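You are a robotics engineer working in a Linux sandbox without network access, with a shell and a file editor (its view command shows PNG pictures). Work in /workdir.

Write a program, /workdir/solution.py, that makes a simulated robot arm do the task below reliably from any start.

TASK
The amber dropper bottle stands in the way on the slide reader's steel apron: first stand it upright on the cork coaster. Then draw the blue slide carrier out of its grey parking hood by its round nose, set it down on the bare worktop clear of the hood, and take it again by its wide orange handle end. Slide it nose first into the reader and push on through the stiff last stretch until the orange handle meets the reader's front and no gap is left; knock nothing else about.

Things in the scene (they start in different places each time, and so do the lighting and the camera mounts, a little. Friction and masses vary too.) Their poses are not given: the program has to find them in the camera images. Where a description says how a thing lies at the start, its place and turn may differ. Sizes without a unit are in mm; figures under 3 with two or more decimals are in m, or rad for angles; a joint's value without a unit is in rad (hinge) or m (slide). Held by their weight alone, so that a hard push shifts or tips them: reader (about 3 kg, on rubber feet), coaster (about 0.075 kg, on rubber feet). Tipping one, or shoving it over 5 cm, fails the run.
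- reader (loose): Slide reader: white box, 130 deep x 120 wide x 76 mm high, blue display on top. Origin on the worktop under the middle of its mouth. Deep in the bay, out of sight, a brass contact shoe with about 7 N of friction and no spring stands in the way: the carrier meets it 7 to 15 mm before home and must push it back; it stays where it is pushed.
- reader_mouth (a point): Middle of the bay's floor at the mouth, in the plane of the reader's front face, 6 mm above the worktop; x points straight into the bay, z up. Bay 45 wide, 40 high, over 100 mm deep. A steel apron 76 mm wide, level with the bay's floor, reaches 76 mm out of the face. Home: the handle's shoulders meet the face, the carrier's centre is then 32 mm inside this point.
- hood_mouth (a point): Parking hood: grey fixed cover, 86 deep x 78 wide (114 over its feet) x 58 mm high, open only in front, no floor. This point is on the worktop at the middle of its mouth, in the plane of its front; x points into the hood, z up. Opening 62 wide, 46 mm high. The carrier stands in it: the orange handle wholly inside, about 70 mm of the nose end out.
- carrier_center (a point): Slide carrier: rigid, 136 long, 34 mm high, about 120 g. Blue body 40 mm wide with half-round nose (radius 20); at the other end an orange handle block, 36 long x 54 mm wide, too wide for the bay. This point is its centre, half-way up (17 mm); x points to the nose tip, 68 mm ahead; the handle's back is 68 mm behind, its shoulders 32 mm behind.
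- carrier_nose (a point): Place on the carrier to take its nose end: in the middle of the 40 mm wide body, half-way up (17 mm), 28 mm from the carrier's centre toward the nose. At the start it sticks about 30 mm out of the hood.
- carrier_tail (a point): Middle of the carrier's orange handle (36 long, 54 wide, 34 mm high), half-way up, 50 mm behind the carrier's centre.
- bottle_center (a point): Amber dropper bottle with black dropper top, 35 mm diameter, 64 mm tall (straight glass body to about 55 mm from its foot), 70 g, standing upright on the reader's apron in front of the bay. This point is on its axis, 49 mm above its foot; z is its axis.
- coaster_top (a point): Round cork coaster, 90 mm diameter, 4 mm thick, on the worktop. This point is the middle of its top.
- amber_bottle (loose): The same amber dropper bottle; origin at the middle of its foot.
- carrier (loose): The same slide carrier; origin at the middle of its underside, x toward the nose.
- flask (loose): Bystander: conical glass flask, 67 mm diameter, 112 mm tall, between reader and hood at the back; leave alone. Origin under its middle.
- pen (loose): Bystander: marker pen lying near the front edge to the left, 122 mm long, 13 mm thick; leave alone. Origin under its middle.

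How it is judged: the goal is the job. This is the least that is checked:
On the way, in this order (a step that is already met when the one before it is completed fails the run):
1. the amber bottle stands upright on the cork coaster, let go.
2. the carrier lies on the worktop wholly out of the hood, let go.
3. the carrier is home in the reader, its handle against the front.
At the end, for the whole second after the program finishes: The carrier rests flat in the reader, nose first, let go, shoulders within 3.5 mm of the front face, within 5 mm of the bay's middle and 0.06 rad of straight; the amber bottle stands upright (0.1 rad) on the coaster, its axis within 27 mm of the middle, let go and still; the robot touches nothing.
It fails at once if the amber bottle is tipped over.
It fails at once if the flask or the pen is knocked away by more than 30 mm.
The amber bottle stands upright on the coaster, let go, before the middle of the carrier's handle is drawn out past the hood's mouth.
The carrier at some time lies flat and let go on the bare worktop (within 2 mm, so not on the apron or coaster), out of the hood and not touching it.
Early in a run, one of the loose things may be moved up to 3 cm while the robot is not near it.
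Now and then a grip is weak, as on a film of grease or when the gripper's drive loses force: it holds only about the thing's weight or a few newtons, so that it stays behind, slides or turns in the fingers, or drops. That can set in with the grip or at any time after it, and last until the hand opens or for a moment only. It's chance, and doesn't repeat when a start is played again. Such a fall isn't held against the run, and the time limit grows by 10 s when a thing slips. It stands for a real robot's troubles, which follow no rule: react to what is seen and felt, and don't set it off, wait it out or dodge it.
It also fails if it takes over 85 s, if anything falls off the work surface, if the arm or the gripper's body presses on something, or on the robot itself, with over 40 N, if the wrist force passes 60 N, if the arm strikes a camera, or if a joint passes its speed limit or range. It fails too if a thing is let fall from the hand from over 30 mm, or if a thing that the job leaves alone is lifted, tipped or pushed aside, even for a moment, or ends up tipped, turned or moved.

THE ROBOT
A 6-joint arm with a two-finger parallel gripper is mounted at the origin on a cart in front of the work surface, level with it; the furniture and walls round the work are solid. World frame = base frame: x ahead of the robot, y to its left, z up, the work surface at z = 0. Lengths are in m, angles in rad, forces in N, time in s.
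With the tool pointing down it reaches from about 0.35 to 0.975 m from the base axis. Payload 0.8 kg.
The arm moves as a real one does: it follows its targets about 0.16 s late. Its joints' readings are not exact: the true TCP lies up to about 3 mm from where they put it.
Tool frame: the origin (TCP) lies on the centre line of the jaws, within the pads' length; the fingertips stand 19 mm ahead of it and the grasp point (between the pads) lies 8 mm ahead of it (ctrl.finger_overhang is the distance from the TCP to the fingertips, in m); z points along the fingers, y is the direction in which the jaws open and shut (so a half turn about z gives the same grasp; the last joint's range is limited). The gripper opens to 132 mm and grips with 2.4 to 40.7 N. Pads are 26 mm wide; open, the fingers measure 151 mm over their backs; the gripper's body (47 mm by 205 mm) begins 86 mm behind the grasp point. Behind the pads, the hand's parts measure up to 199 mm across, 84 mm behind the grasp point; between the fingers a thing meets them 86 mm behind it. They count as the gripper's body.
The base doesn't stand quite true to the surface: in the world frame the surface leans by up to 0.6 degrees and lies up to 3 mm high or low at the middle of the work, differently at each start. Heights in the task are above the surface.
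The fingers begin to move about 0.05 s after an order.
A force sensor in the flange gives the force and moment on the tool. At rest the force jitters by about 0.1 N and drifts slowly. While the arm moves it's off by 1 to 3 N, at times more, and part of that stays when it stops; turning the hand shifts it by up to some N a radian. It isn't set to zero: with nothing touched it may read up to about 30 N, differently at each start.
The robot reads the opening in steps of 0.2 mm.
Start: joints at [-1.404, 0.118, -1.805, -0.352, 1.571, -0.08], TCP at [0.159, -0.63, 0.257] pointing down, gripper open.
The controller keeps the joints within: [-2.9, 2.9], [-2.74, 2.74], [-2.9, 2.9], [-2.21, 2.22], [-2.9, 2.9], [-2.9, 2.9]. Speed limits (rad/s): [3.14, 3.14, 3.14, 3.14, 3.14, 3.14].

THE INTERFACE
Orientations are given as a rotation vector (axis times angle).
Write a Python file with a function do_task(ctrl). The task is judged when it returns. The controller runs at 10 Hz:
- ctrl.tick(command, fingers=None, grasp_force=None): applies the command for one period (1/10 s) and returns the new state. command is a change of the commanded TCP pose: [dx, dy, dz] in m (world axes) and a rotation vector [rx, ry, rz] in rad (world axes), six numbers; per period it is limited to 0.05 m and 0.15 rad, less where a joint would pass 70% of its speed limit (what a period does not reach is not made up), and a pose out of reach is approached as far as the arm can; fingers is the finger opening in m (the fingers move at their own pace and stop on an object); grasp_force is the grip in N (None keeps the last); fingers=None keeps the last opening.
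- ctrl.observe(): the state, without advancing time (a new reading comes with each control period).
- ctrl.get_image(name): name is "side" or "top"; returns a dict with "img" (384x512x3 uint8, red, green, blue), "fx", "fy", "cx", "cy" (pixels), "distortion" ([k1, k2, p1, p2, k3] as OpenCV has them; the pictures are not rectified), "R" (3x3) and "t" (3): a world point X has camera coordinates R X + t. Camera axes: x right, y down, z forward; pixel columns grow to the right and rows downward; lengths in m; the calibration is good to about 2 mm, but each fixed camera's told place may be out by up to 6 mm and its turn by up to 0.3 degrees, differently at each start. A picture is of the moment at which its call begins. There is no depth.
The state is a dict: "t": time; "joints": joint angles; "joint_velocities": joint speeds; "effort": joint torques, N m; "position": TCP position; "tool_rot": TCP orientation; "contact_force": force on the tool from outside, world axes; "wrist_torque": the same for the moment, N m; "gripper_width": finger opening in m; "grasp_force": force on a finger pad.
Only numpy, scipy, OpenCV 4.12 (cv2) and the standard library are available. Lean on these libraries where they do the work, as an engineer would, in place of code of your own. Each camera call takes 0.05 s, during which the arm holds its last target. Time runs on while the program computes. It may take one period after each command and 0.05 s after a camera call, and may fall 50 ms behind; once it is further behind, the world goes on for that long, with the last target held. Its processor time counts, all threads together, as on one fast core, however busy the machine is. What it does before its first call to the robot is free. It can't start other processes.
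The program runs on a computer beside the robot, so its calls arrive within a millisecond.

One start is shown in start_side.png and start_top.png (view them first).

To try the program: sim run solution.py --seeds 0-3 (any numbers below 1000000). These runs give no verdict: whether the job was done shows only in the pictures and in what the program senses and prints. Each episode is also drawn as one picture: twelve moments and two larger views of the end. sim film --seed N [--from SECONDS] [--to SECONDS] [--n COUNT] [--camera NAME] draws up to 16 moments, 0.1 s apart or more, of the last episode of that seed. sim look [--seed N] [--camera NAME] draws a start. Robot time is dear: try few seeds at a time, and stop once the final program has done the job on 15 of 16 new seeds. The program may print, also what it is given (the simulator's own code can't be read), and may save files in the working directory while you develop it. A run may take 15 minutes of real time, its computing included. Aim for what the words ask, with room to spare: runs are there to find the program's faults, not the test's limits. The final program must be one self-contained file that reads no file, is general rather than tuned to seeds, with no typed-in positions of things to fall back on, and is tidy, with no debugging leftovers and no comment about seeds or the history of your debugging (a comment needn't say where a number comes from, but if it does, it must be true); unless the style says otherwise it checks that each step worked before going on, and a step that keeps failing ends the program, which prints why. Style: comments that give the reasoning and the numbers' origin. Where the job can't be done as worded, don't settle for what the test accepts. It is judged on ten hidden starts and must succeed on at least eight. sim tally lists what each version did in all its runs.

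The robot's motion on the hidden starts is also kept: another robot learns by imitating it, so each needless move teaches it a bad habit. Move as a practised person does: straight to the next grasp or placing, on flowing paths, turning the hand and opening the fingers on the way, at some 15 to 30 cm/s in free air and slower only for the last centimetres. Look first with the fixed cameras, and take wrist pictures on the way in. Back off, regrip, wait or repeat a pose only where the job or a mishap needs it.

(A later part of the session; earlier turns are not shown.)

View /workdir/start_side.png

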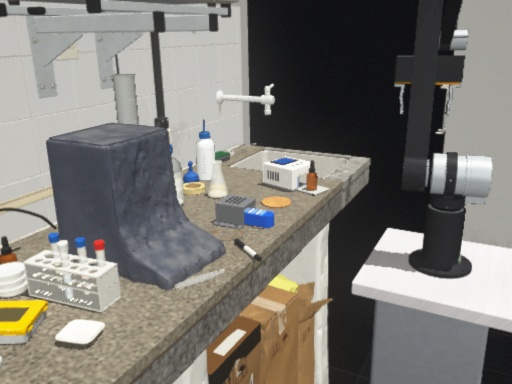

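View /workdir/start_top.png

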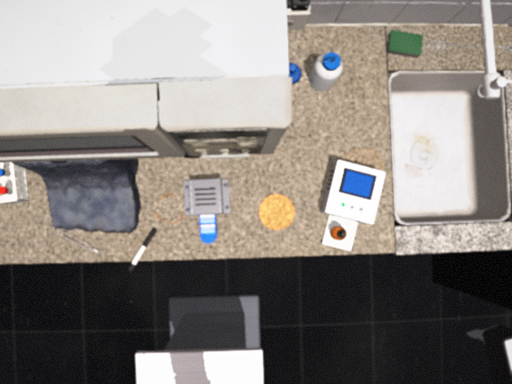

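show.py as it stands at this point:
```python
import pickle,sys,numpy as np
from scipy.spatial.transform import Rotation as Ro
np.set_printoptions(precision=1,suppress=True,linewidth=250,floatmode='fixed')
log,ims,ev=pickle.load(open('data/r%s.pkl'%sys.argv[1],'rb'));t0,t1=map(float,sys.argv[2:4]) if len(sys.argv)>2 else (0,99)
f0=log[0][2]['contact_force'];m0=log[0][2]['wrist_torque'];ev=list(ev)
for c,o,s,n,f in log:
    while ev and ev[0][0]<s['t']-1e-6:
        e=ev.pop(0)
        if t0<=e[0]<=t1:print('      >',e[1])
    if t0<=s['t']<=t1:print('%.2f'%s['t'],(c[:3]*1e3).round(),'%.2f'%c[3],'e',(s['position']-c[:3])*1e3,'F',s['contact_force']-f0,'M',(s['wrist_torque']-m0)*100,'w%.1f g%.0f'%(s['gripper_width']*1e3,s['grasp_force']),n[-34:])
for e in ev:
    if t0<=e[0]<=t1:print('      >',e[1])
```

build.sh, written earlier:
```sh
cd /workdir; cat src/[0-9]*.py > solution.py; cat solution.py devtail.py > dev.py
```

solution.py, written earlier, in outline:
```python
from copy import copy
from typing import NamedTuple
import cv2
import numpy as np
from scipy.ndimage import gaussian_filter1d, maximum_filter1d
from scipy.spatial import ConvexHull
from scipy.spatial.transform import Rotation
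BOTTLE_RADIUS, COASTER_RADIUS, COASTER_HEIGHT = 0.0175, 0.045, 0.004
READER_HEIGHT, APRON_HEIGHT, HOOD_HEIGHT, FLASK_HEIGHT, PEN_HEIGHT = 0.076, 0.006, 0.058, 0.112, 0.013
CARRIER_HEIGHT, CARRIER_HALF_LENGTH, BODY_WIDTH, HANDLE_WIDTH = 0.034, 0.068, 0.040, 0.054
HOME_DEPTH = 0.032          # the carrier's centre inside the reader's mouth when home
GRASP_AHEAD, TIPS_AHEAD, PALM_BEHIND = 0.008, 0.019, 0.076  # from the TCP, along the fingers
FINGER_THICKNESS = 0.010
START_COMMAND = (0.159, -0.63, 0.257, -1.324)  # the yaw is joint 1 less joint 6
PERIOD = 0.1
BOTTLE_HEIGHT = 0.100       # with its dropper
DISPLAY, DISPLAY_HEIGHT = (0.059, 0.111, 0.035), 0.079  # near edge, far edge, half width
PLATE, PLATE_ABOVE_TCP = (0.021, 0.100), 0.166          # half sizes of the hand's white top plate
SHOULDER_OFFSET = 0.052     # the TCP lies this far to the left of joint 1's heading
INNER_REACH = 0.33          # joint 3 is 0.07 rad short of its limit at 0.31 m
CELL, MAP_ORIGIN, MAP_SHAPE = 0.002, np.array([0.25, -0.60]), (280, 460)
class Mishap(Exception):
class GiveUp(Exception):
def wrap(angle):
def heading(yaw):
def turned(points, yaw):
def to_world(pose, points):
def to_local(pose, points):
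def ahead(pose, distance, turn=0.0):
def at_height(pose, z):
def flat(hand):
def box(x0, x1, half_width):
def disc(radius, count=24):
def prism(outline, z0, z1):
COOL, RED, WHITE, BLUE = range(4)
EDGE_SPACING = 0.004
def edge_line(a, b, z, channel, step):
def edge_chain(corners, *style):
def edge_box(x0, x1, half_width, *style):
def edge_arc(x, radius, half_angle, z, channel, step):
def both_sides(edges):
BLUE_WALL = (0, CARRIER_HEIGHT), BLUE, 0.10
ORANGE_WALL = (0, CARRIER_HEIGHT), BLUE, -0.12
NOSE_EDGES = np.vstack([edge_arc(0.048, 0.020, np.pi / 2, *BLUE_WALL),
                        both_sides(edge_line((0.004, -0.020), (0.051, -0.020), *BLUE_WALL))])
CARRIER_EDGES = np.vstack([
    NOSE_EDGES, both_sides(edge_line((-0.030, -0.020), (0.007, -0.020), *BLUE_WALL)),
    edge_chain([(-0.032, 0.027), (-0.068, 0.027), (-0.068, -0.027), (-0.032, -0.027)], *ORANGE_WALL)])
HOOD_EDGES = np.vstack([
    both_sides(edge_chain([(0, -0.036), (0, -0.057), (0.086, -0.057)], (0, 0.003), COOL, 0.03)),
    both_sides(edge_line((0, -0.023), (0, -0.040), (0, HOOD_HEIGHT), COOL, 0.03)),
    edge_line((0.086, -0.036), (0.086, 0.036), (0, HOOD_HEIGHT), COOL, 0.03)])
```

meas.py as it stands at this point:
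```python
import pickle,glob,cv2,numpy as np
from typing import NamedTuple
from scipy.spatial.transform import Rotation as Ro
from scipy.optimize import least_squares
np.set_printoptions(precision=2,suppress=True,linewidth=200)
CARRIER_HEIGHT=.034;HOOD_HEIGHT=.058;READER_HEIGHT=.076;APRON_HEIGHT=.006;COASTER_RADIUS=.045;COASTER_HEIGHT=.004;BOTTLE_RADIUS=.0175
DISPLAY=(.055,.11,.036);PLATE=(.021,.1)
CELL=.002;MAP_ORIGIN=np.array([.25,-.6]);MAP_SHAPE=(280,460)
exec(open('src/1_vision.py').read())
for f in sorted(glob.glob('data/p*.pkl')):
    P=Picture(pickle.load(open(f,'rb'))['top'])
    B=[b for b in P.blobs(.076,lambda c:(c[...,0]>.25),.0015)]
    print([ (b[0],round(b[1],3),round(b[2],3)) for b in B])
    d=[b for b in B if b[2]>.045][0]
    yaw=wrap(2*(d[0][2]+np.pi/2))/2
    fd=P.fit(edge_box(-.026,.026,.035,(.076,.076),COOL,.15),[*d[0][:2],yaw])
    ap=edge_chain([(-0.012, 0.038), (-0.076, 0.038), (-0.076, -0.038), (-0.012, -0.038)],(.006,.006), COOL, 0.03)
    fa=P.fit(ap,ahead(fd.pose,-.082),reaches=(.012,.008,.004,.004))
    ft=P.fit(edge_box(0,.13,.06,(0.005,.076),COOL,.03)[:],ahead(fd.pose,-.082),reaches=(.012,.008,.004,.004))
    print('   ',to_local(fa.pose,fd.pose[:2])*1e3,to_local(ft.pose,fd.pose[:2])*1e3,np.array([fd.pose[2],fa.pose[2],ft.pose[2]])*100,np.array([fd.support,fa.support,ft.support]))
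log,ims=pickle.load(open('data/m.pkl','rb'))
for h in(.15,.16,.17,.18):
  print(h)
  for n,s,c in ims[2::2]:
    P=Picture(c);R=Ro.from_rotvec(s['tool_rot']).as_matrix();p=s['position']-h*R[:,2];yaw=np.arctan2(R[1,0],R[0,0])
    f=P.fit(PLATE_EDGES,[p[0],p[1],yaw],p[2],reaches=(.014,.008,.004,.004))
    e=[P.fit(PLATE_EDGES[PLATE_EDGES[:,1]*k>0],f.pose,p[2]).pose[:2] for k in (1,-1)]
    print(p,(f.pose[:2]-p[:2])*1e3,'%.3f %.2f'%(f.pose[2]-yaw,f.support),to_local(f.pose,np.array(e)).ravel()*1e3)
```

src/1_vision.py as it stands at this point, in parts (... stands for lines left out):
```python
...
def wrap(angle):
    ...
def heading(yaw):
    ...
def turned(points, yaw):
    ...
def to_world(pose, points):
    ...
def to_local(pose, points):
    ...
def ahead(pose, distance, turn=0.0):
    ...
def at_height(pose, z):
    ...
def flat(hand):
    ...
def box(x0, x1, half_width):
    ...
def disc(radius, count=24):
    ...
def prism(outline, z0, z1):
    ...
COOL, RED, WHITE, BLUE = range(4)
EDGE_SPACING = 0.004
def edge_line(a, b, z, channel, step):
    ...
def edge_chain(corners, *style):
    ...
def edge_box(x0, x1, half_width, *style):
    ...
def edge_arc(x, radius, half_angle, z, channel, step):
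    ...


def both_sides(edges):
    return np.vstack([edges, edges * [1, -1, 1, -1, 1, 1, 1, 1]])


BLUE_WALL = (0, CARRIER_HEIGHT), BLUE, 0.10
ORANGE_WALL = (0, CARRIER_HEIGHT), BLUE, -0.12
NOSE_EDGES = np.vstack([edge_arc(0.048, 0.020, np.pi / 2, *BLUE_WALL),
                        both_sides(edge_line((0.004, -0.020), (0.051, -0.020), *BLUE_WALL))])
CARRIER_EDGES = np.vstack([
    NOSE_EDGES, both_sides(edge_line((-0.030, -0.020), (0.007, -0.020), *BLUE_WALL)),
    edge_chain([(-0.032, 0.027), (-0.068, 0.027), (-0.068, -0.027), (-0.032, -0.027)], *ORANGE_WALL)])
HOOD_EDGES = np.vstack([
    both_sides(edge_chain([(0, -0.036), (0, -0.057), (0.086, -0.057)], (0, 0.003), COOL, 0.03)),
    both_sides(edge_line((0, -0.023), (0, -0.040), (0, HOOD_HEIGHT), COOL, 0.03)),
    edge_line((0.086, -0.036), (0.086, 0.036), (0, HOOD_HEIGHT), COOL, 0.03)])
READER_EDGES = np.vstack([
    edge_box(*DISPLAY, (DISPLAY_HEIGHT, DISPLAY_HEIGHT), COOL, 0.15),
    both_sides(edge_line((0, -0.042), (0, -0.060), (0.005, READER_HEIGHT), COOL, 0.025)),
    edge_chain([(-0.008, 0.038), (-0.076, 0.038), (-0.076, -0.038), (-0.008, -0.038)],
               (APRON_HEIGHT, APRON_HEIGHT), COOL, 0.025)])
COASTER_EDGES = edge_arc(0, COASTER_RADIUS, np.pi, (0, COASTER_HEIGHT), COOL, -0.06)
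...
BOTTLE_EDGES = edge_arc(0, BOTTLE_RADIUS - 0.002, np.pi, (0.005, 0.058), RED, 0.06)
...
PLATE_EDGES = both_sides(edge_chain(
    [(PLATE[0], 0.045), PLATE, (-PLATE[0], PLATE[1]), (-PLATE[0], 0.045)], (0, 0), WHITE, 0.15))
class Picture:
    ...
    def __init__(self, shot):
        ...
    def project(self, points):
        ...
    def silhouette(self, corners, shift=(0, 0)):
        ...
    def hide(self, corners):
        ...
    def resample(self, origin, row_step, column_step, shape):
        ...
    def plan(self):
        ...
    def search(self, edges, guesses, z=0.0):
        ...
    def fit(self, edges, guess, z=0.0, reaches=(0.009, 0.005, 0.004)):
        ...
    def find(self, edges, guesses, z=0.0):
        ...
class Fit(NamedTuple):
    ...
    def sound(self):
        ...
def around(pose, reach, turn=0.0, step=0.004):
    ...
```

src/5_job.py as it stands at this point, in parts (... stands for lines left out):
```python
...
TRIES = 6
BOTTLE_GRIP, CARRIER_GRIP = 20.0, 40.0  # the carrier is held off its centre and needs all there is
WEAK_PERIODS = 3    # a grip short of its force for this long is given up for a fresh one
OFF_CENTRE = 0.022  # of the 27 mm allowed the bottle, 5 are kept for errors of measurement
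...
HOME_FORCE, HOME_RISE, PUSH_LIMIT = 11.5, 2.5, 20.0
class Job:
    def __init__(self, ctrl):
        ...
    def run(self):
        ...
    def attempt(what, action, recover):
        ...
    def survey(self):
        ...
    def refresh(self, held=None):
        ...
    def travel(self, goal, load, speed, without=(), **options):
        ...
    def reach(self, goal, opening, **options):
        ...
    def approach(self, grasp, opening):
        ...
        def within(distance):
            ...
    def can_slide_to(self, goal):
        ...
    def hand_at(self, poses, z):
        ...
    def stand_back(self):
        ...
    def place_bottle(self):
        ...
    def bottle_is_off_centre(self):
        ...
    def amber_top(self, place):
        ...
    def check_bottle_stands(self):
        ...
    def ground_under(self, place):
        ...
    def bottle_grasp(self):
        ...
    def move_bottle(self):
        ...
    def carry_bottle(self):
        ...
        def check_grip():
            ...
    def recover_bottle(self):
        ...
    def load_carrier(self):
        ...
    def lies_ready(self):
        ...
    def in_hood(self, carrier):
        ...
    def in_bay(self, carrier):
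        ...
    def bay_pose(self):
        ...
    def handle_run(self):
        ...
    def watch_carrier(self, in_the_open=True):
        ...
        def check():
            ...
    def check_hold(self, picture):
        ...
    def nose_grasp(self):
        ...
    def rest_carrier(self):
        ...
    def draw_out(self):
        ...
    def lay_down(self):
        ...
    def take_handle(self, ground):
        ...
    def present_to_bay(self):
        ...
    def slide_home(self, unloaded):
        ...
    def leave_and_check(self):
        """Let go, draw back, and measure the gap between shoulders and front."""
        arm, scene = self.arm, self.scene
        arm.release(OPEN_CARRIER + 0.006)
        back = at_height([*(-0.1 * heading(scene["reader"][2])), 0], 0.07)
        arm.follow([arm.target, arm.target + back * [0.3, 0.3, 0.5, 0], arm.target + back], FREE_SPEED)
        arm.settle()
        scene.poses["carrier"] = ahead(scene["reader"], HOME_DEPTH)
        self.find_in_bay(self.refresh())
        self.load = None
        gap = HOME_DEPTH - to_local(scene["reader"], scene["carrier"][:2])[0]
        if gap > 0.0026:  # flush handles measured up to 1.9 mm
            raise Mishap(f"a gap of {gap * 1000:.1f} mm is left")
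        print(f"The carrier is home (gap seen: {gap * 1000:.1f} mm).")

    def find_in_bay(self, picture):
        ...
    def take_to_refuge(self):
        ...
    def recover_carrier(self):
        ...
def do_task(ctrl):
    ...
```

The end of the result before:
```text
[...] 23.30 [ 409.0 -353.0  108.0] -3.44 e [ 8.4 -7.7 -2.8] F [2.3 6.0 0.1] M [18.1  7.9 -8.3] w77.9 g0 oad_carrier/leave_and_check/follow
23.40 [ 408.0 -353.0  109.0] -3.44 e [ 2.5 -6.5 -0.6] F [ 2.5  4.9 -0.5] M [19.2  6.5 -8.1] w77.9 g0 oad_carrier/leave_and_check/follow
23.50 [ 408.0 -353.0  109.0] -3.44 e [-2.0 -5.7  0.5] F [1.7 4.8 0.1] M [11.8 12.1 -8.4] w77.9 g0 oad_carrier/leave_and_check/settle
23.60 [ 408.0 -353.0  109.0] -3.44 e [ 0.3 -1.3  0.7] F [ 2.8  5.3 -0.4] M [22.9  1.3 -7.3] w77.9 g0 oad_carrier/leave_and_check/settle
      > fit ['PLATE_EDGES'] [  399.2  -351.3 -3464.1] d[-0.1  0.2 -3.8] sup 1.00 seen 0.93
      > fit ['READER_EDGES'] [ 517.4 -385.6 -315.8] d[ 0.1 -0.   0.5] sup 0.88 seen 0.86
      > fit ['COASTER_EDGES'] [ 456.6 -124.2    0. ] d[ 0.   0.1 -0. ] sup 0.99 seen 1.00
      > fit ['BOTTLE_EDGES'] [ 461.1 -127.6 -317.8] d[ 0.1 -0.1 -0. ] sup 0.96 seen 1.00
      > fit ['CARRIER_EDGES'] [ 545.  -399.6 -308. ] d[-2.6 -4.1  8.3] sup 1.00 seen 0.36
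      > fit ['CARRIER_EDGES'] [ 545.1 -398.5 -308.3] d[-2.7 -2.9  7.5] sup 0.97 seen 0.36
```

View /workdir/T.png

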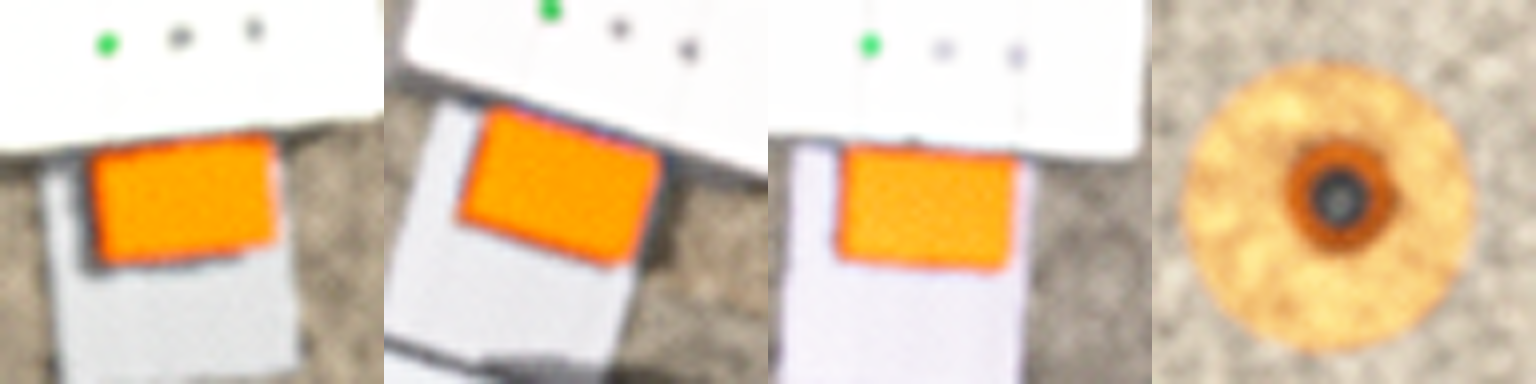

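```bash
cd /workdir && ls data/r*.pkl; cat > tg2.py <<'E'
import pickle,sys,glob,numpy as np
from solution import *
for f in sorted(glob.glob('data/r*.pkl')):
    log,ims,ev=pickle.load(open(f,'rb'))
    r=[e[1] for e in ev if 'READER' in e[1]]
    if not r: continue
    pose=np.array(r[-1].split('] [')[1].split(']')[0].split(),float)/1e3
    p=Picture(ims[-2][2])
    rd=p.fit(READER_EDGES,pose).pose
    sc=Scene.__new__(Scene);sc.poses={'reader':rd}
    q=sc.with_hidden(p,['reader'],True)
    out=[]
    C=[(-0.032, 0.027), (-0.068, 0.027), (-0.068, -0.027), (-0.032, -0.027)]
    for E in (CARRIER_EDGES,edge_chain(C,(.034,.034),BLUE,-.12),edge_chain(C,(0,.034),RED,.1),edge_chain(C,(.034,.034),RED,.1),edge_chain(C,(0,.034),COOL,-.2)):
        ft=q.fit(E,ahead(rd,HOME_DEPTH),APRON_HEIGHT)
        x,y=to_local(rd,ft.pose[:2])*1e3; 
        xb,yb=to_local(rd,ahead(ft.pose,-.05)[:2])*1e3
        out.append('%5.1f %5.1f %.2f'%(-18-xb,yb,ft.support))
    print(f[6:10],np.round(rd*1e3),np.round(p.eye*1e3),' | '.join(out))
E
python3 tg2.py
```

```text
data/r0020.pkl
data/r2663.pkl
data/r3151.pkl
data/r4170.pkl
data/r8138.pkl
0020 [ 517. -386. -316.] [ 511. -115. 1373.]   1.6  -4.0 1.00 |   0.3  -0.9 0.94 |   0.6  -5.2 0.71 |  -0.2  -1.6 0.77 |   1.7  -3.1 0.97
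2663 [ 618. -360. -336.] [ 484. -133. 1401.]  -1.9  -3.8 1.00 |   0.4  -1.9 0.97 |  -2.0  -4.0 1.00 |   0.3  -2.1 0.97 |  -1.8  -3.6 1.00
3151 [ 569. -262.  -88.] [ 488. -127. 1394.]  -0.1  -2.7 1.00 |   0.1  -1.4 1.00 |  -0.0  -3.0 0.97 |   0.1  -1.7 0.97 |  -0.1  -2.6 1.00
4170 [ 564. -296.   76.] [ 512. -115. 1373.]   2.3  -3.1 1.00 |   0.5  -1.1 0.97 |   1.7  -3.5 0.94 |   0.0  -1.3 0.90 |   2.0  -2.4 0.97
8138 [ 483. -295. -349.] [ 501. -112. 1380.]   1.0  -2.7 1.00 |  -0.6  -0.9 1.00 |   1.1  -3.1 0.97 |  -0.5  -1.2 1.00 |   0.8  -2.6 1.00
```

```bash
cd /workdir && cat tv.py | head -30; cat > tg3.py <<'E'
import pickle,sys,glob,numpy as np
from solution import *
import solution as S
# held carrier before the bay and parked: wall model against top-only model
for f in sorted(glob.glob('data/r*.pkl')):
    log,ims,ev=pickle.load(open(f,'rb'))
    for t,e in ev:
        if 'CARRIER_EDGES' in e or 'NOSE' in e:
            pose=np.array(e.split('] [')[1].split(']')[0].split(),float)/1e3
            im=[i for i in ims if i[0]=='top' and i[1]['t']<=t+.12][-1]
            p=Picture(im[2]); st=im[1]
            z=max(st['position'][2]-.031,0) if st['gripper_width']<.06 else 0
            o=[]
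            for lo in (0,.017,.034):
                E=NOSE_EDGES.copy();E[:,4]=lo
                ft=p.fit(E,pose,z); o.append(str(np.round(to_local(pose,ahead(ft.pose,.05)[:2])*1e3-[50,0],1))+' %.2f'%ft.support)
            print(f[6:10],'%.1f'%t,np.round((pose[:2]-p.eye[:2])*1e3),'%.2f'%pose[2],*o)
E
python3 tg3.py
```

```text
import pickle,glob,time,sys
for f in ('0_head','1_vision','2_scene'): exec(open(f'src/{f}.py').read())
np.set_printoptions(precision=3,suppress=True,linewidth=200)
T=[];A=[]
for i,d in enumerate(pickle.load(open('data/cal.pkl','rb'))):
    t=time.process_time();P=Picture(d['top'])
    try:S=Scene(P)
    except Mishap as e: print(i,e);S=None
    t=time.process_time()-t;bad=S is None
    if S:
        sup=np.array([P.fit(e,S[n]).support for n,e in(('reader',READER_EDGES),('hood',HOOD_EDGES),('carrier',NOSE_EDGES),('bottle',BOTTLE_EDGES),('coaster',COASTER_EDGES))])
        rel=np.r_[to_local(S['hood'],S['carrier'][:2])*1e3,wrap(S['carrier'][2]-S['hood'][2]-np.pi),to_local(S['reader'],S['bottle'][:2])*1e3]
        A.append(np.r_[t,S.edge,S['reader'],S['hood'],S['coaster'][:2],rel]);bad=sup.min()<.72
        if bad:print(i,sup,rel,S['coaster'])
    if bad:
        o=cv2.resize(d['top']['img'][...,::-1],None,fx=2,fy=2)
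        if S:
            for n in SOLIDS:
                for ol,h in SOLIDS[n]:cv2.polylines(o,[(P.project(np.c_[to_world(S[n],ol),np.full(len(ol),h)])*2+.5).round().astype(np.int32)],True,(0,0,255))
        T.append(cv2.putText(o[220:560,300:790].copy(),str(i),(5,25),0,1,(0,255,0),2))
A=np.array(A);print(A.min(0),A.max(0),np.sort(A[:,8])[-10:],sep='\n')
n=(len(T)+3)//4*4;T+=[T[0]*0]*4
cv2.imwrite('T.png',np.vstack([np.hstack(T[i:i+4]) for i in range(0,min(n,24),4)]))
0020 0.0 [-44. 144.] 3.00 [-0.  0.] 1.00 [-0.7  0.5] 1.00 [-1.5  1. ] 1.00
0020 0.0 [-114.  154.] -0.14 [ 0.1 -0.2] 0.65 [ 0.2 -1. ] 0.70 [ 0.2 -1.8] 0.68
0020 1.8 [-44. 144.] 3.00 [-0.  -0.1] 1.00 [-0.7  0.4] 1.00 [-1.5  0.9] 1.00
0020 3.0 [-44. 144.] 3.00 [0. 0.] 1.00 [-0.6  0.6] 1.00 [-1.4  1. ] 1.00
0020 6.8 [-44. 144.] 2.99 [-0. -0.] 1.00 [-0.7  0.5] 1.00 [-1.5  1. ] 1.00
0020 9.4 [-44. 144.] 3.00 [ 1.6 -0.2] 0.11 [1.  1.2] 0.11 [0.4 2.6] 0.14
0020 9.4 [-33. 174.] 2.94 [-0.2 -6.2] 0.08 [-0.1 -3.4] 0.08 [-0.  -1.1] 0.08
0020 10.9 [-125.  159.] 2.96 [-0.  -0.2] 0.19 [-0.   0.5] 0.16 [-0.   2.1] 0.16
0020 16.0 [ -30. -143.] 0.36 [0.9 0.8] 0.46 [0.8 1.5] 0.46 [0.7 2.2] 0.46
0020 18.8 [ -80. -239.] -0.27 [0.5 0.5] 0.97 [-0.5  1.8] 0.89 [-1.6  3.2] 0.86
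0020 23.6 [  34. -285.] -0.31 [6.1 5.8] 0.19 [4.8 8.7] 0.19 [ 2.8 11.7] 0.19
0020 23.6 [  34. -284.] -0.31 [7.3 4.7] 0.19 [4.7 7.6] 0.19 [ 3.2 10.6] 0.19
2663 0.0 [ 24. 179.] 2.89 [-0. -0.] 1.00 [-0.9  0.7] 1.00 [-1.9  1.5] 1.00
2663 0.0 [-34. 194.] -0.25 [-0.1 -0. ] 0.81 [-0.7 -1. ] 0.76 [-1.3 -2.1] 0.70
2663 2.1 [ 24. 179.] 2.89 [0.1 0.1] 1.00 [-0.8  0.8] 1.00 [-1.8  1.6] 1.00
2663 3.4 [ 24. 179.] 2.89 [0.1 0.1] 1.00 [-0.8  0.9] 1.00 [-1.8  1.6] 1.00
2663 6.5 [ 24. 179.] 2.89 [0.1 0. ] 1.00 [-0.8  0.8] 1.00 [-1.8  1.5] 1.00
2663 8.1 [ 24. 180.] 2.93 [-0.1  0.1] 0.76 [-1.   0.9] 0.73 [-1.8  1.6] 0.73
2663 9.3 [ 24. 179.] 2.89 [0.8 2.1] 0.24 [-0.   2.2] 0.24 [-0.6  2.2] 0.24
2663 10.7 [-45. 201.] 2.89 [-0.  -0.9] 0.14 [-0.   0.8] 0.11 [-0.   2.5] 0.11
2663 13.1 [-36. 103.] 2.33 [-0.  -0.4] 0.16 [-0.  -0.2] 0.16 [-0.  -0.2] 0.16
2663 21.2 [  56. -200.] -0.30 [0.1 0.1] 1.00 [-0.9  0.8] 1.00 [-1.9  1.4] 1.00
2663 26.2 [ 165. -243.] -0.33 [ 1.8 10.3] 0.16 [ 1.2 11.8] 0.16 [ 0.6 13.6] 0.19
2663 26.2 [ 164. -242.] -0.33 [2.3 9.4] 0.16 [ 2.1 11.1] 0.16 [ 2.4 12.8] 0.19
3151 0.0 [-19. 129.] 2.99 [-0.  -0.1] 1.00 [-0.7  0.4] 1.00 [-1.3  0.9] 1.00
3151 0.0 [-77. 139.] -0.17 [0.5 0.1] 0.73 [ 1.5 -0.6] 0.70 [ 1.7 -1.3] 0.70
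3151 2.2 [-19. 129.] 2.99 [-0. -0.] 1.00 [-0.7  0.4] 1.00 [-1.2  0.9] 1.00
3151 3.5 [-19. 129.] 2.99 [ 0. -0.] 1.00 [-0.6  0.4] 1.00 [-1.3  0.9] 1.00
3151 6.9 [-19. 129.] 2.99 [ 0.1 -0. ] 1.00 [-0.6  0.4] 1.00 [-1.2  0.9] 1.00
3151 9.4 [-19. 129.] 2.99 [0.5 1.9] 0.11 [0.1 2.3] 0.11 [-0.3  2.8] 0.11
3151 9.4 [-19. 129.] 2.99 [0.5 1.9] 0.11 [0.1 2.3] 0.11 [-0.3  2.8] 0.11
3151 10.8 [-95. 143.] 2.98 [-0.   1.3] 0.14 [-0.   2.3] 0.14 [-0.   2.4] 0.11
3151 14.8 [ -23. -248.] 1.97 [-0.3 -0.4] 0.54 [ 0.9 -1.4] 0.54 [ 2.2 -2.3] 0.54
3151 17.9 [ -25. -222.] 1.95 [-0.2  0.1] 0.95 [ 1.  -0.6] 0.95 [ 2.1 -1.4] 0.95
3151 21.5 [  -7. -131.] -0.07 [0.3 0.5] 1.00 [-0.3  1.1] 1.00 [-1.   1.7] 1.00
3151 26.4 [ 113. -140.] -0.08 [ 1.2 11.6] 0.16 [ 0.5 13. ] 0.19 [ 0.3 14.2] 0.19
3151 26.4 [ 112. -140.] -0.08 [ 1.3 11.1] 0.16 [ 0.7 12.5] 0.19 [ 0.4 13.7] 0.19
4170 0.0 [-22. 113.] 3.11 [-0.  0.] 1.00 [-0.6  0.4] 1.00 [-1.3  0.8] 1.00
4170 0.0 [-91. 115.] -0.01 [ 1.8 -0.3] 0.59 [ 0.8 -0.8] 0.59 [-0.9 -1.4] 0.62
4170 2.2 [-21. 113.] 3.11 [0.1 0.1] 1.00 [-0.6  0.5] 1.00 [-1.2  0.8] 1.00
4170 3.4 [-21. 113.] 3.11 [0.1 0.1] 1.00 [-0.5  0.5] 1.00 [-1.2  0.9] 1.00
4170 6.8 [-21. 113.] 3.11 [ 0. -0.] 1.00 [-0.6  0.4] 1.00 [-1.2  0.8] 1.00
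4170 8.0 [-21. 113.] 3.10 [ 0.  -0.3] 1.00 [-0.6  0.2] 1.00 [-1.2  0.6] 1.00
4170 9.3 [-22. 113.] 3.11 [-0.2  3. ] 0.19 [-0.7  3.1] 0.19 [-1.   3.5] 0.19
4170 9.3 [-22. 113.] 3.11 [-0.2  3. ] 0.19 [-0.7  3.1] 0.19 [-1.   3.5] 0.19
4170 10.8 [-98. 118.] 3.09 [-0.  -0.8] 0.16 [-0.  -0.3] 0.16 [-0.   0.7] 0.16
4170 13.6 [-72.  39.] 1.94 [-0.   1.1] 0.14 [-0.  1.] 0.14 [-0.  -0.5] 0.11
4170 17.4 [ -37. -183.] 0.10 [0.3 0.4] 1.00 [-0.2  1.4] 1.00 [-0.8  2.4] 1.00
4170 22.2 [  82. -182.] 0.09 [3.8 8.1] 0.19 [ 2.9 10.1] 0.19 [ 1.8 12.2] 0.19
4170 22.2 [  81. -181.] 0.09 [4.2 7.3] 0.19 [3.2 9.4] 0.19 [ 2.1 11.4] 0.19
8138 0.0 [-20. 129.] -3.03 [ 0.7 -0.5] 1.00 [ 0. -0.] 1.00 [-0.6  0.4] 1.00
8138 0.0 [-102.  135.] -0.28 [-1.8  2.4] 0.43 [-1.4  1.4] 0.43 [-1.1  0.2] 0.46
8138 3.2 [-20. 129.] -3.03 [ 0.7 -0.5] 1.00 [ 0.1 -0. ] 1.00 [-0.6  0.5] 1.00
8138 6.0 [-20. 129.] -3.03 [ 0.8 -0.5] 1.00 [0.1 0. ] 1.00 [-0.5  0.5] 1.00
8138 10.1 [-99. 119.] -3.06 [ 0.  -0.1] 0.11 [0.  0.3] 0.11 [-0.   1.2] 0.05
8138 13.0 [-86. 112.] -4.75 [ 4.7 -4.3] 0.11 [ 4.4 -5.6] 0.11 [ 4.  -7.3] 0.08
8138 17.2 [ -96. -151.] -6.63 [0.9 0.4] 1.00 [0.2 1.3] 1.00 [-0.5  2.3] 1.00
8138 22.9 [  10. -196.] -0.35 [3.7 8.6] 0.19 [ 2.4 10.5] 0.19 [ 1.9 12.4] 0.22
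```

```bash
cd /workdir && python3 - <<'E'
import re
p='src/1_vision.py';s=open(p).read()
s=s.replace("ORANGE_WALL = (0, CARRIER_HEIGHT), BLUE, -0.12","ORANGE_TOP = (CARRIER_HEIGHT, CARRIER_HEIGHT), BLUE, -0.12  # the handle's walls look dark from above")
s=s.replace("*ORANGE_WALL","*ORANGE_TOP");open(p,'w').write(s)
p='src/5_job.py';s=open(p).read()
s=s.replace("if gap > 0.0026:  # flush handles measured up to 1.9 mm","if gap > 0.0022:  # flush handles measure within about 1 mm of nothing");open(p,'w').write(s)
E
sh build.sh; python3 show.py 3151 13.0 21.6
```

View /workdir/pics/film_19_3.png

```text
13.05 [ 429.0 -267.0   47.0] -1.17 e [-16.2  32.5  -0.8] F [ 0.3  0.2 -2.4] M [4.2 1.7 0.6] w39.9 g40 carrier/rest_carrier/travel/follow
13.15 [ 437.0 -287.0   46.0] -1.17 e [-14.3  34.3  -0.4] F [ 1.5  0.6 -2.9] M [12.8 -7.2  1.1] w39.9 g40 carrier/rest_carrier/travel/follow
13.25 [ 444.0 -307.0   46.0] -1.17 e [-13.7  33.5  -0.6] F [-1.4 -0.3 -3.0] M [ 3.6  1.5 -1.0] w39.9 g40 carrier/rest_carrier/travel/follow
13.35 [ 449.0 -323.0   45.0] -1.17 e [-11.0  30.2  -0.5] F [-0.2 -0.8 -0.3] M [ 3.6 -1.4  0.8] w39.9 g40 carrier/rest_carrier/travel/follow
13.45 [ 452.0 -336.0   44.0] -1.17 e [-8.4 24.5  0.5] F [ 0.4  0.1 -2.2] M [ 2.9 -0.2  0.1] w39.9 g40 carrier/rest_carrier/travel/follow
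      > blue_below 0/13
13.60 [ 453.0 -342.0   39.0] -1.17 e [-6.0 10.3  4.1] F [-0.4 -0.4 -4.3] M [1.8 0.0 0.6] w39.9 g40 carrier/rest_carrier/travel/follow
13.70 [ 453.0 -343.0   36.0] -1.17 e [-6.0  3.0  4.4] F [-0.6  0.1 -2.5] M [ 3.5 -0.7  0.5] w39.9 g40 carrier/rest_carrier/travel/follow
13.80 [ 453.0 -343.0   35.0] -1.17 e [-6.0 -1.4  2.4] F [-1.4 -0.6 -1.6] M [1.6 4.9 0.1] w39.9 g40 rest_carrier/lay_down/w/touch_down
13.90 [ 453.0 -343.0   33.0] -1.17 e [-1.6  0.8  2.0] F [-0.2  0.4 -2.7] M [ 9.7 -4.2  1.0] w39.9 g40 rest_carrier/lay_down/w/touch_down
14.00 [ 453.0 -343.0   32.0] -1.17 e [-0.1  1.3  2.2] F [-1.1  0.6 -1.9] M [3.2 2.3 0.7] w39.9 g40 rest_carrier/lay_down/w/touch_down
14.10 [ 453.0 -343.0   30.0] -1.17 e [2.4 3.8 2.3] F [-0.8  0.8 -2.4] M [ 7.2 -1.3  0.9] w39.9 g40 rest_carrier/lay_down/w/touch_down
14.20 [ 453.0 -343.0   29.0] -1.17 e [1.4 2.2 2.3] F [-0.5  0.3 -3.5] M [2.1 1.9 1.4] w39.9 g40 rest_carrier/lay_down/w/touch_down
14.30 [ 453.0 -343.0   28.0] -1.17 e [1.3 0.6 3.3] F [-0.1  0.5 -0.5] M [11.2 10.6 -0.0] w39.9 g40 rest_carrier/lay_down/w/touch_down
14.40 [ 453.0 -343.0   26.0] -1.17 e [2.7 0.3 4.5] F [-1.2  0.4  1.7] M [28.9 27.8  3.5] w39.9 g40 rest_carrier/lay_down/w/touch_down
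14.50 [ 453.0 -343.0   31.0] -1.17 e [ 3.3 -0.1 -0.0] F [-1.3  1.4  2.8] M [44.8 31.7  2.3] w39.9 g40 rest_carrier/lay_down/w/touch_down
      > touch_down 30.7
14.60 [ 453.0 -343.0   31.0] -1.17 e [ 1.5 -0.7 -1.1] F [-0.1 -0.5 -1.2] M [-0.4 -0.4  0.6] w44.2 g0 rier/rest_carrier/lay_down/release
14.70 [ 453.0 -343.0   31.0] -1.17 e [-1.4 -1.8 -2.2] F [-0.9  0.7 -1.1] M [1.1 2.9 0.5] w62.2 g0 rier/rest_carrier/lay_down/release
14.80 [ 453.0 -343.0   31.0] -1.17 e [-0.4 -1.1 -1.9] F [-0.1 -0.4 -0.8] M [ 0.3 -0.9 -0.0] w70.8 g0 rier/rest_carrier/lay_down/release
      > fit ['PLATE_EDGES'] [  452.   -349.6 -1178.2] d[-0.1 -0.3  2.3] sup 1.00 seen 0.90
      > fit ['READER_EDGES'] [ 569.  -261.9  -88.3] d[ 0.  -0.1 -0. ] sup 0.93 seen 0.97
      > fit ['COASTER_EDGES'] [ 464.8 -157.4    0. ] d[ 0.1 -0.   0. ] sup 1.00 seen 1.00
      > fit ['BOTTLE_EDGES'] [ 468.  -158.6  -86.3] d[-0.1 -0.1  0. ] sup 1.00 seen 1.00
      > fit ['CARRIER_EDGES'] [ 465.8 -375.8 1969.6] d[ 4.1 -1.3  5. ] sup 1.00 seen 0.43
      > check_hold [ 29.6 -46.8]
14.95 [ 455.0 -346.0   31.0] -1.17 e [-0.3  2.8 -0.8] F [ 0.1  0.5 -0.6] M [ 0.0 -3.5  0.5] w71.9 g0 arrier/take_handle/approach/follow
15.05 [ 459.0 -355.0   31.0] -1.17 e [-6.0 11.7 -1.8] F [-1.3 -0.0 -2.1] M [ 5.6  4.7 -0.2] w71.9 g0 arrier/take_handle/approach/follow
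15.15 [ 466.0 -371.0   31.0] -1.17 e [-7.7 18.1  2.5] F [0.7 1.6 0.9] M [ 3.9 -1.7  0.5] w72.1 g0 arrier/take_handle/approach/follow
15.25 [ 474.0 -388.0   31.0] -1.17 e [-9.7 22.4  3.5] F [-1.4  0.7 -1.2] M [2.7 0.8 0.7] w72.1 g0 arrier/take_handle/approach/follow
15.35 [ 480.0 -402.0   31.0] -1.16 e [-9.4 21.0  3.2] F [-0.1  1.3 -1.8] M [0.9 0.7 0.0] w72.1 g0 arrier/take_handle/approach/follow
15.45 [ 484.0 -411.0   31.0] -1.16 e [-7.3 16.0  3.8] F [-1.2  0.5 -0.3] M [-0.5 -0.5  0.1] w72.1 g0 arrier/take_handle/approach/follow
15.55 [ 487.0 -417.0   31.0] -1.16 e [-5.1 10.5  3.6] F [ 0.8  0.4 -1.8] M [-0.3 -0.8  0.4] w72.1 g0 arrier/take_handle/approach/follow
15.65 [ 488.0 -419.0   31.0] -1.16 e [-3.1  4.8  2.7] F [ 1.2  0.8 -0.3] M [-0.9 -0.6 -0.2] w72.1 g0 arrier/take_handle/approach/follow
15.75 [ 488.0 -419.0   31.0] -1.16 e [-1.9  0.9  1.6] F [ 0.2  0.1 -1.0] M [-0.4 -0.4  1.1] w72.1 g0 arrier/take_handle/approach/settle
15.85 [ 488.0 -419.0   31.0] -1.16 e [-1.4 -0.4  0.9] F [-0.3  0.3 -1.0] M [-0.5 -0.2 -0.0] w72.1 g0 arrier/take_handle/approach/settle
15.95 [ 488.0 -419.0   31.0] -1.16 e [-0.8 -0.2  0.5] F [-0.2  0.4 -0.7] M [ 0.4 -0.6  0.2] w67.6 g0 load_carrier/take_handle/grip
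16.05 [ 488.0 -419.0   31.0] -1.16 e [-0.1  0.1  0.4] F [-0.6  0.2 -1.1] M [0.9 1.7 0.5] w53.9 g40 load_carrier/take_handle/grip
16.15 [ 488.0 -419.0   31.0] -1.16 e [-0.0  0.1  0.5] F [-0.4  0.5 -0.7] M [5.7 4.5 0.7] w53.9 g40 load_carrier/take_handle/grip
16.25 [ 488.0 -419.0   34.0] -1.16 e [ 0.2 -0.2 -2.9] F [-0.0  0.0 -0.8] M [-4.6 -5.7  0.3] w53.9 g27 rrier/present_to_bay/travel/follow
16.35 [ 488.0 -415.0   42.0] -1.16 e [ -0.0  -3.2 -10.6] F [ 0.6 -0.7 -1.2] M [-11.1 -14.3  -0.5] w53.9 g18 rrier/present_to_bay/travel/follow
16.45 [ 487.0 -405.0   46.0] -1.16 e [ -0.7 -11.3 -11.7] F [-0.8  0.9 -3.4] M [5.6 6.0 0.1] w53.9 g18 rrier/present_to_bay/travel/follow
16.55 [ 485.0 -396.0   45.0] -1.16 e [  1.5 -20.4  -0.2] F [ 0.9 -0.7 -1.8] M [-10.8  -9.8  -0.1] w53.7 g40 rrier/take_to_refuge/travel/follow
16.65 [ 485.0 -391.0   41.0] -1.16 e [ -1.9 -17.0   4.2] F [-0.9 -0.2 -1.3] M [-3.0 -3.0  1.4] w53.7 g40 rrier/take_to_refuge/travel/follow
16.75 [ 484.0 -390.0   39.0] -1.16 e [-3.4 -9.1  2.7] F [-0.2 -0.4 -3.1] M [-5.9  3.4 -0.1] w53.7 g40 rrier/take_to_refuge/travel/follow
16.85 [ 484.0 -390.0   37.0] -1.16 e [-0.2 -2.2  2.6] F [ 0.1  0.5 -3.3] M [-5.4 -4.7 -0.0] w53.7 g40 over_carrier/lay_down/w/touch_down
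16.95 [ 484.0 -390.0   36.0] -1.16 e [3.6 3.5 3.3] F [-0.6  1.7 -1.8] M [-2.9 -2.7 -0.2] w53.7 g40 over_carrier/lay_down/w/touch_down
17.05 [ 484.0 -390.0   35.0] -1.16 e [2.3 1.4 5.1] F [-0.5  1.3 -0.6] M [10.0 10.6  4.8] w53.7 g40 over_carrier/lay_down/w/touch_down
17.15 [ 484.0 -390.0   33.0] -1.16 e [2.2 0.1 6.9] F [ 0.0  0.6 -1.8] M [ 3.1  2.4 -0.1] w53.7 g40 over_carrier/lay_down/w/touch_down
17.25 [ 484.0 -390.0   32.0] -1.16 e [2.7 0.1 7.5] F [-1.2  0.5  1.4] M [41.7 39.9 11.6] w53.7 g40 over_carrier/lay_down/w/touch_down
17.35 [ 484.0 -390.0   30.0] -1.16 e [ 3.4 -0.4  7.6] F [-1.0  0.3  3.6] M [58.4 52.4 16.5] w53.7 g40 over_carrier/lay_down/w/touch_down
17.45 [ 484.0 -390.0   29.0] -1.16 e [ 2.6 -1.5  6.7] F [-0.2  0.2  3.0] M [58.8 29.9  3.1] w53.7 g40 over_carrier/lay_down/w/touch_down
17.55 [ 484.0 -390.0   28.0] -1.16 e [ 1.5 -2.7  5.9] F [-0.3 -0.5  3.7] M [47.3 17.3  0.2] w53.7 g40 over_carrier/lay_down/w/touch_down
17.65 [ 484.0 -390.0   33.0] -1.16 e [ 1.5 -3.0 -1.0] F [ 1.6 -0.7  3.9] M [41.1 -3.2 -9.8] w53.7 g40 over_carrier/lay_down/w/touch_down
      > touch_down 33.4
17.75 [ 484.0 -390.0   33.0] -1.16 e [-2.4 -3.0 -3.3] F [ 1.4 -1.1 -0.1] M [-5.2 -5.4  1.4] w58.2 g0 recover_carrier/lay_down/release
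17.85 [ 484.0 -390.0   33.0] -1.16 e [-4.1  3.0 -7.8] F [-1.8  2.5 -1.4] M [7.6 2.4 0.1] w69.9 g0 recover_carrier/lay_down/release
      > fit ['PLATE_EDGES'] [  480.6  -394.  -1171.6] d[-0.2 -0.2 -1.3] sup 1.00 seen 0.92
      > fit ['READER_EDGES'] [ 569.  -261.8  -89.6] d[-0.   0.1 -1.3] sup 0.97 seen 1.00
      > fit ['COASTER_EDGES'] [ 464.7 -157.4    0. ] d[-0.1  0.   0. ] sup 1.00 seen 1.00
      > fit ['BOTTLE_EDGES'] [ 468.1 -158.5  -86.3] d[0.2 0.  0. ] sup 1.00 seen 1.00
      > fit ['CARRIER_EDGES'] [ 463.4 -349.9 1949.4] d[  2.4   1.2 -20.6] sup 0.95 seen 0.47
      > check_hold [-45.1  35.9]
18.00 [ 485.0 -392.0   33.0] -1.17 e [-2.7  5.8 -6.2] F [ 0.3  0.4 -1.1] M [2.5 2.1 1.0] w71.9 g0 arrier/take_handle/approach/follow
18.10 [ 485.0 -394.0   33.0] -1.18 e [-2.4  6.7 -5.4] F [-1.1  0.3 -0.8] M [-1.8 -0.6  0.3] w71.9 g0 arrier/take_handle/approach/follow
18.20 [ 485.0 -394.0   33.0] -1.18 e [-2.4  5.9 -4.9] F [ 0.2 -0.1 -1.1] M [ 1.3 -0.4 -0.2] w72.1 g0 arrier/take_handle/approach/settle
18.30 [ 485.0 -394.0   33.0] -1.18 e [-1.3  3.7 -2.9] F [ 0.4  1.4 -1.0] M [ 1.5 -0.8  0.7] w72.1 g0 arrier/take_handle/approach/settle
18.40 [ 485.0 -394.0   33.0] -1.18 e [-0.5  1.8 -1.0] F [-0.4  0.3 -1.1] M [ 0.7 -0.0  0.3] w72.1 g0 arrier/take_handle/approach/settle
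18.50 [ 485.0 -394.0   33.0] -1.18 e [-0.4  0.9 -0.3] F [ 0.1  0.4 -1.2] M [0.2 0.0 0.7] w67.6 g0 load_carrier/take_handle/grip
18.60 [ 485.0 -394.0   33.0] -1.18 e [-0.6  0.3 -0.1] F [ 0.2  0.4 -2.2] M [-3.3 -4.7 -0.0] w53.7 g40 load_carrier/take_handle/grip
18.70 [ 485.0 -394.0   33.0] -1.18 e [-0.6  0.2 -0.1] F [-0.3  1.0 -1.7] M [2.9 0.7 0.2] w53.7 g40 load_carrier/take_handle/grip
18.80 [ 484.0 -393.0   37.0] -1.19 e [-0.3  0.1 -3.4] F [ 0.1  0.6 -2.6] M [-6.0 -6.4  0.1] w53.7 g40 rrier/present_to_bay/travel/follow
18.90 [ 481.0 -392.0   43.0] -1.21 e [ 0.5 -1.5 -8.4] F [ 0.4  0.6 -3.2] M [-4.5 -2.8  1.0] w53.7 g40 rrier/present_to_bay/travel/follow
19.00 [ 474.0 -389.0   45.0] -1.26 e [ 7.8 -6.2 -2.8] F [-0.1  0.4 -2.6] M [-4.9 -2.6  3.1] w53.7 g40 rrier/present_to_bay/travel/follow
19.10 [ 464.0 -385.0   46.0] -1.34 e [ 16.5 -10.5   4.3] F [ 0.4 -0.3 -2.2] M [ -9.2 -10.8   0.4] w53.7 g40 rrier/present_to_bay/travel/follow
      > blue_below 0/17
19.25 [ 454.0 -380.0   46.0] -1.43 e [ 14.3 -10.1   3.6] F [ 0.6 -0.8 -1.9] M [-5.8 -1.3  1.7] w53.7 g40 rrier/present_to_bay/travel/follow
19.35 [ 444.0 -375.0   47.0] -1.53 e [ 16.6 -11.9   4.4] F [-0.3 -1.2 -2.2] M [-6.0 -3.9  0.9] w53.7 g40 rrier/present_to_bay/travel/follow
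19.45 [ 434.0 -369.0   47.0] -1.62 e [ 16.1 -12.8   4.3] F [-0.5 -0.1 -2.7] M [-6.2 -0.8  1.3] w53.7 g40 rrier/present_to_bay/travel/follow
19.55 [ 426.0 -363.0   48.0] -1.71 e [ 15.3 -13.4   4.2] F [ 2.8  0.4 -2.8] M [-6.0  0.0  1.4] w53.7 g40 rrier/present_to_bay/travel/follow
19.65 [ 418.0 -356.0   48.0] -1.81 e [ 14.3 -14.1   4.4] F [ 1.3  0.3 -1.2] M [-6.9  0.2  1.5] w53.7 g40 rrier/present_to_bay/travel/follow
19.75 [ 411.0 -350.0   49.0] -1.91 e [ 13.0 -14.6   4.4] F [ 0.7 -1.1 -1.6] M [-6.5  0.9  1.0] w53.7 g40 rrier/present_to_bay/travel/follow
19.85 [ 405.0 -342.0   49.0] -2.00 e [ 11.7 -15.1   4.5] F [ 1.7 -1.5 -3.1] M [-6.5  1.6  0.9] w53.7 g40 rrier/present_to_bay/travel/follow
      > blue_below 0/20
20.00 [ 400.0 -335.0   50.0] -2.10 e [  8.3 -13.9   4.5] F [ 0.0  0.2 -1.9] M [-5.4  1.3  0.1] w53.7 g40 rrier/present_to_bay/travel/follow
20.10 [ 396.0 -327.0   50.0] -2.20 e [  7.3 -16.7   4.9] F [ 0.8 -1.9 -3.8] M [-6.0  0.9  0.2] w53.7 g40 rrier/present_to_bay/travel/follow
20.20 [ 394.0 -319.0   51.0] -2.30 e [  5.2 -18.0   4.6] F [ 0.3 -1.0 -3.8] M [-6.5  4.4 -0.0] w53.7 g40 rrier/present_to_bay/travel/follow
20.30 [ 393.0 -311.0   51.0] -2.40 e [  3.4 -18.6   5.0] F [-0.3  0.4 -3.9] M [-5.6  5.2 -1.1] w53.7 g40 rrier/present_to_bay/travel/follow
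20.40 [ 393.0 -303.0   51.0] -2.50 e [  1.6 -19.0   5.3] F [-0.8 -1.7 -3.4] M [-5.2  5.7 -0.9] w53.7 g40 rrier/present_to_bay/travel/follow
20.50 [ 394.0 -295.0   51.0] -2.60 e [ -0.4 -19.1   5.3] F [-0.6 -1.5 -1.1] M [-4.6  6.6 -1.3] w53.7 g40 rrier/present_to_bay/travel/follow
20.60 [ 397.0 -287.0   51.0] -2.70 e [ -2.3 -19.1   5.4] F [ 0.0 -1.4 -1.9] M [-4.6  6.6 -2.2] w53.7 g40 rrier/present_to_bay/travel/follow
      > blue_below 0/23
20.75 [ 401.0 -278.0   51.0] -2.80 e [ -3.4 -16.7   5.3] F [-0.6 -2.5 -2.3] M [-2.4  5.3 -1.9] w53.7 g40 rrier/present_to_bay/travel/follow
20.85 [ 407.0 -270.0   51.0] -2.89 e [ -6.0 -18.5   5.4] F [ 0.5 -2.2 -1.8] M [ 0.8  3.3 -2.6] w53.7 g40 rrier/present_to_bay/travel/follow
20.95 [ 413.0 -263.0   51.0] -2.99 e [ -8.2 -19.1   5.3] F [ 1.2 -1.8 -1.5] M [-0.3  5.6 -3.3] w53.7 g40 rrier/present_to_bay/travel/follow
21.05 [ 421.0 -256.0   51.0] -3.07 e [ -9.7 -18.1   5.4] F [-1.0 -1.5 -3.6] M [-2.4  6.2 -3.9] w53.7 g40 rrier/present_to_bay/travel/follow
21.15 [ 427.0 -251.0   51.0] -3.14 e [-10.4 -14.6   5.3] F [-0.2 -1.6 -2.1] M [-2.1  7.1 -6.0] w53.7 g40 rrier/present_to_bay/travel/follow
21.25 [ 431.0 -247.0   51.0] -3.18 e [-9.5 -9.8  4.6] F [-0.2 -0.8 -2.8] M [ 3.0  7.4 -4.8] w53.7 g40 rrier/present_to_bay/travel/follow
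21.35 [ 434.0 -245.0   51.0] -3.21 e [-7.1 -6.6  4.5] F [-0.6 -1.1 -3.3] M [ 1.2  7.1 -4.8] w53.7 g40 rrier/present_to_bay/travel/follow
      > blue_below 0/22
21.50 [ 435.0 -244.0   51.0] -3.22 e [-3.8 -5.0  5.0] F [-0.3 -1.3 -1.9] M [ 0.8  5.7 -5.6] w53.7 g40 rrier/present_to_bay/travel/follow
      > fit ['PLATE_EDGES'] [  429.7  -252.5 -3223.4] d[ 0.7  0.8 -4.3] sup 1.00 seen 0.99
      > fit ['READER_EDGES'] [ 569.  -261.8  -88.7] d[-0.  -0.   0.9] sup 0.94 seen 0.88
      > fit ['COASTER_EDGES'] [ 464.7 -157.3   -0. ] d[-0.1  0.  -0. ] sup 1.00 seen 0.73
      > fit ['BOTTLE_EDGES'] [ 468.  -158.7  -86.3] d[-0.1 -0.2 -0. ] sup 1.00 seen 0.67
      > fit ['CARRIER_EDGES'] [ 481.7 -258.3  -74.2] d[-3.6 -0.1  7.7] sup 0.96 seen 0.58
      > check_hold [-51.4  -0.3]
```

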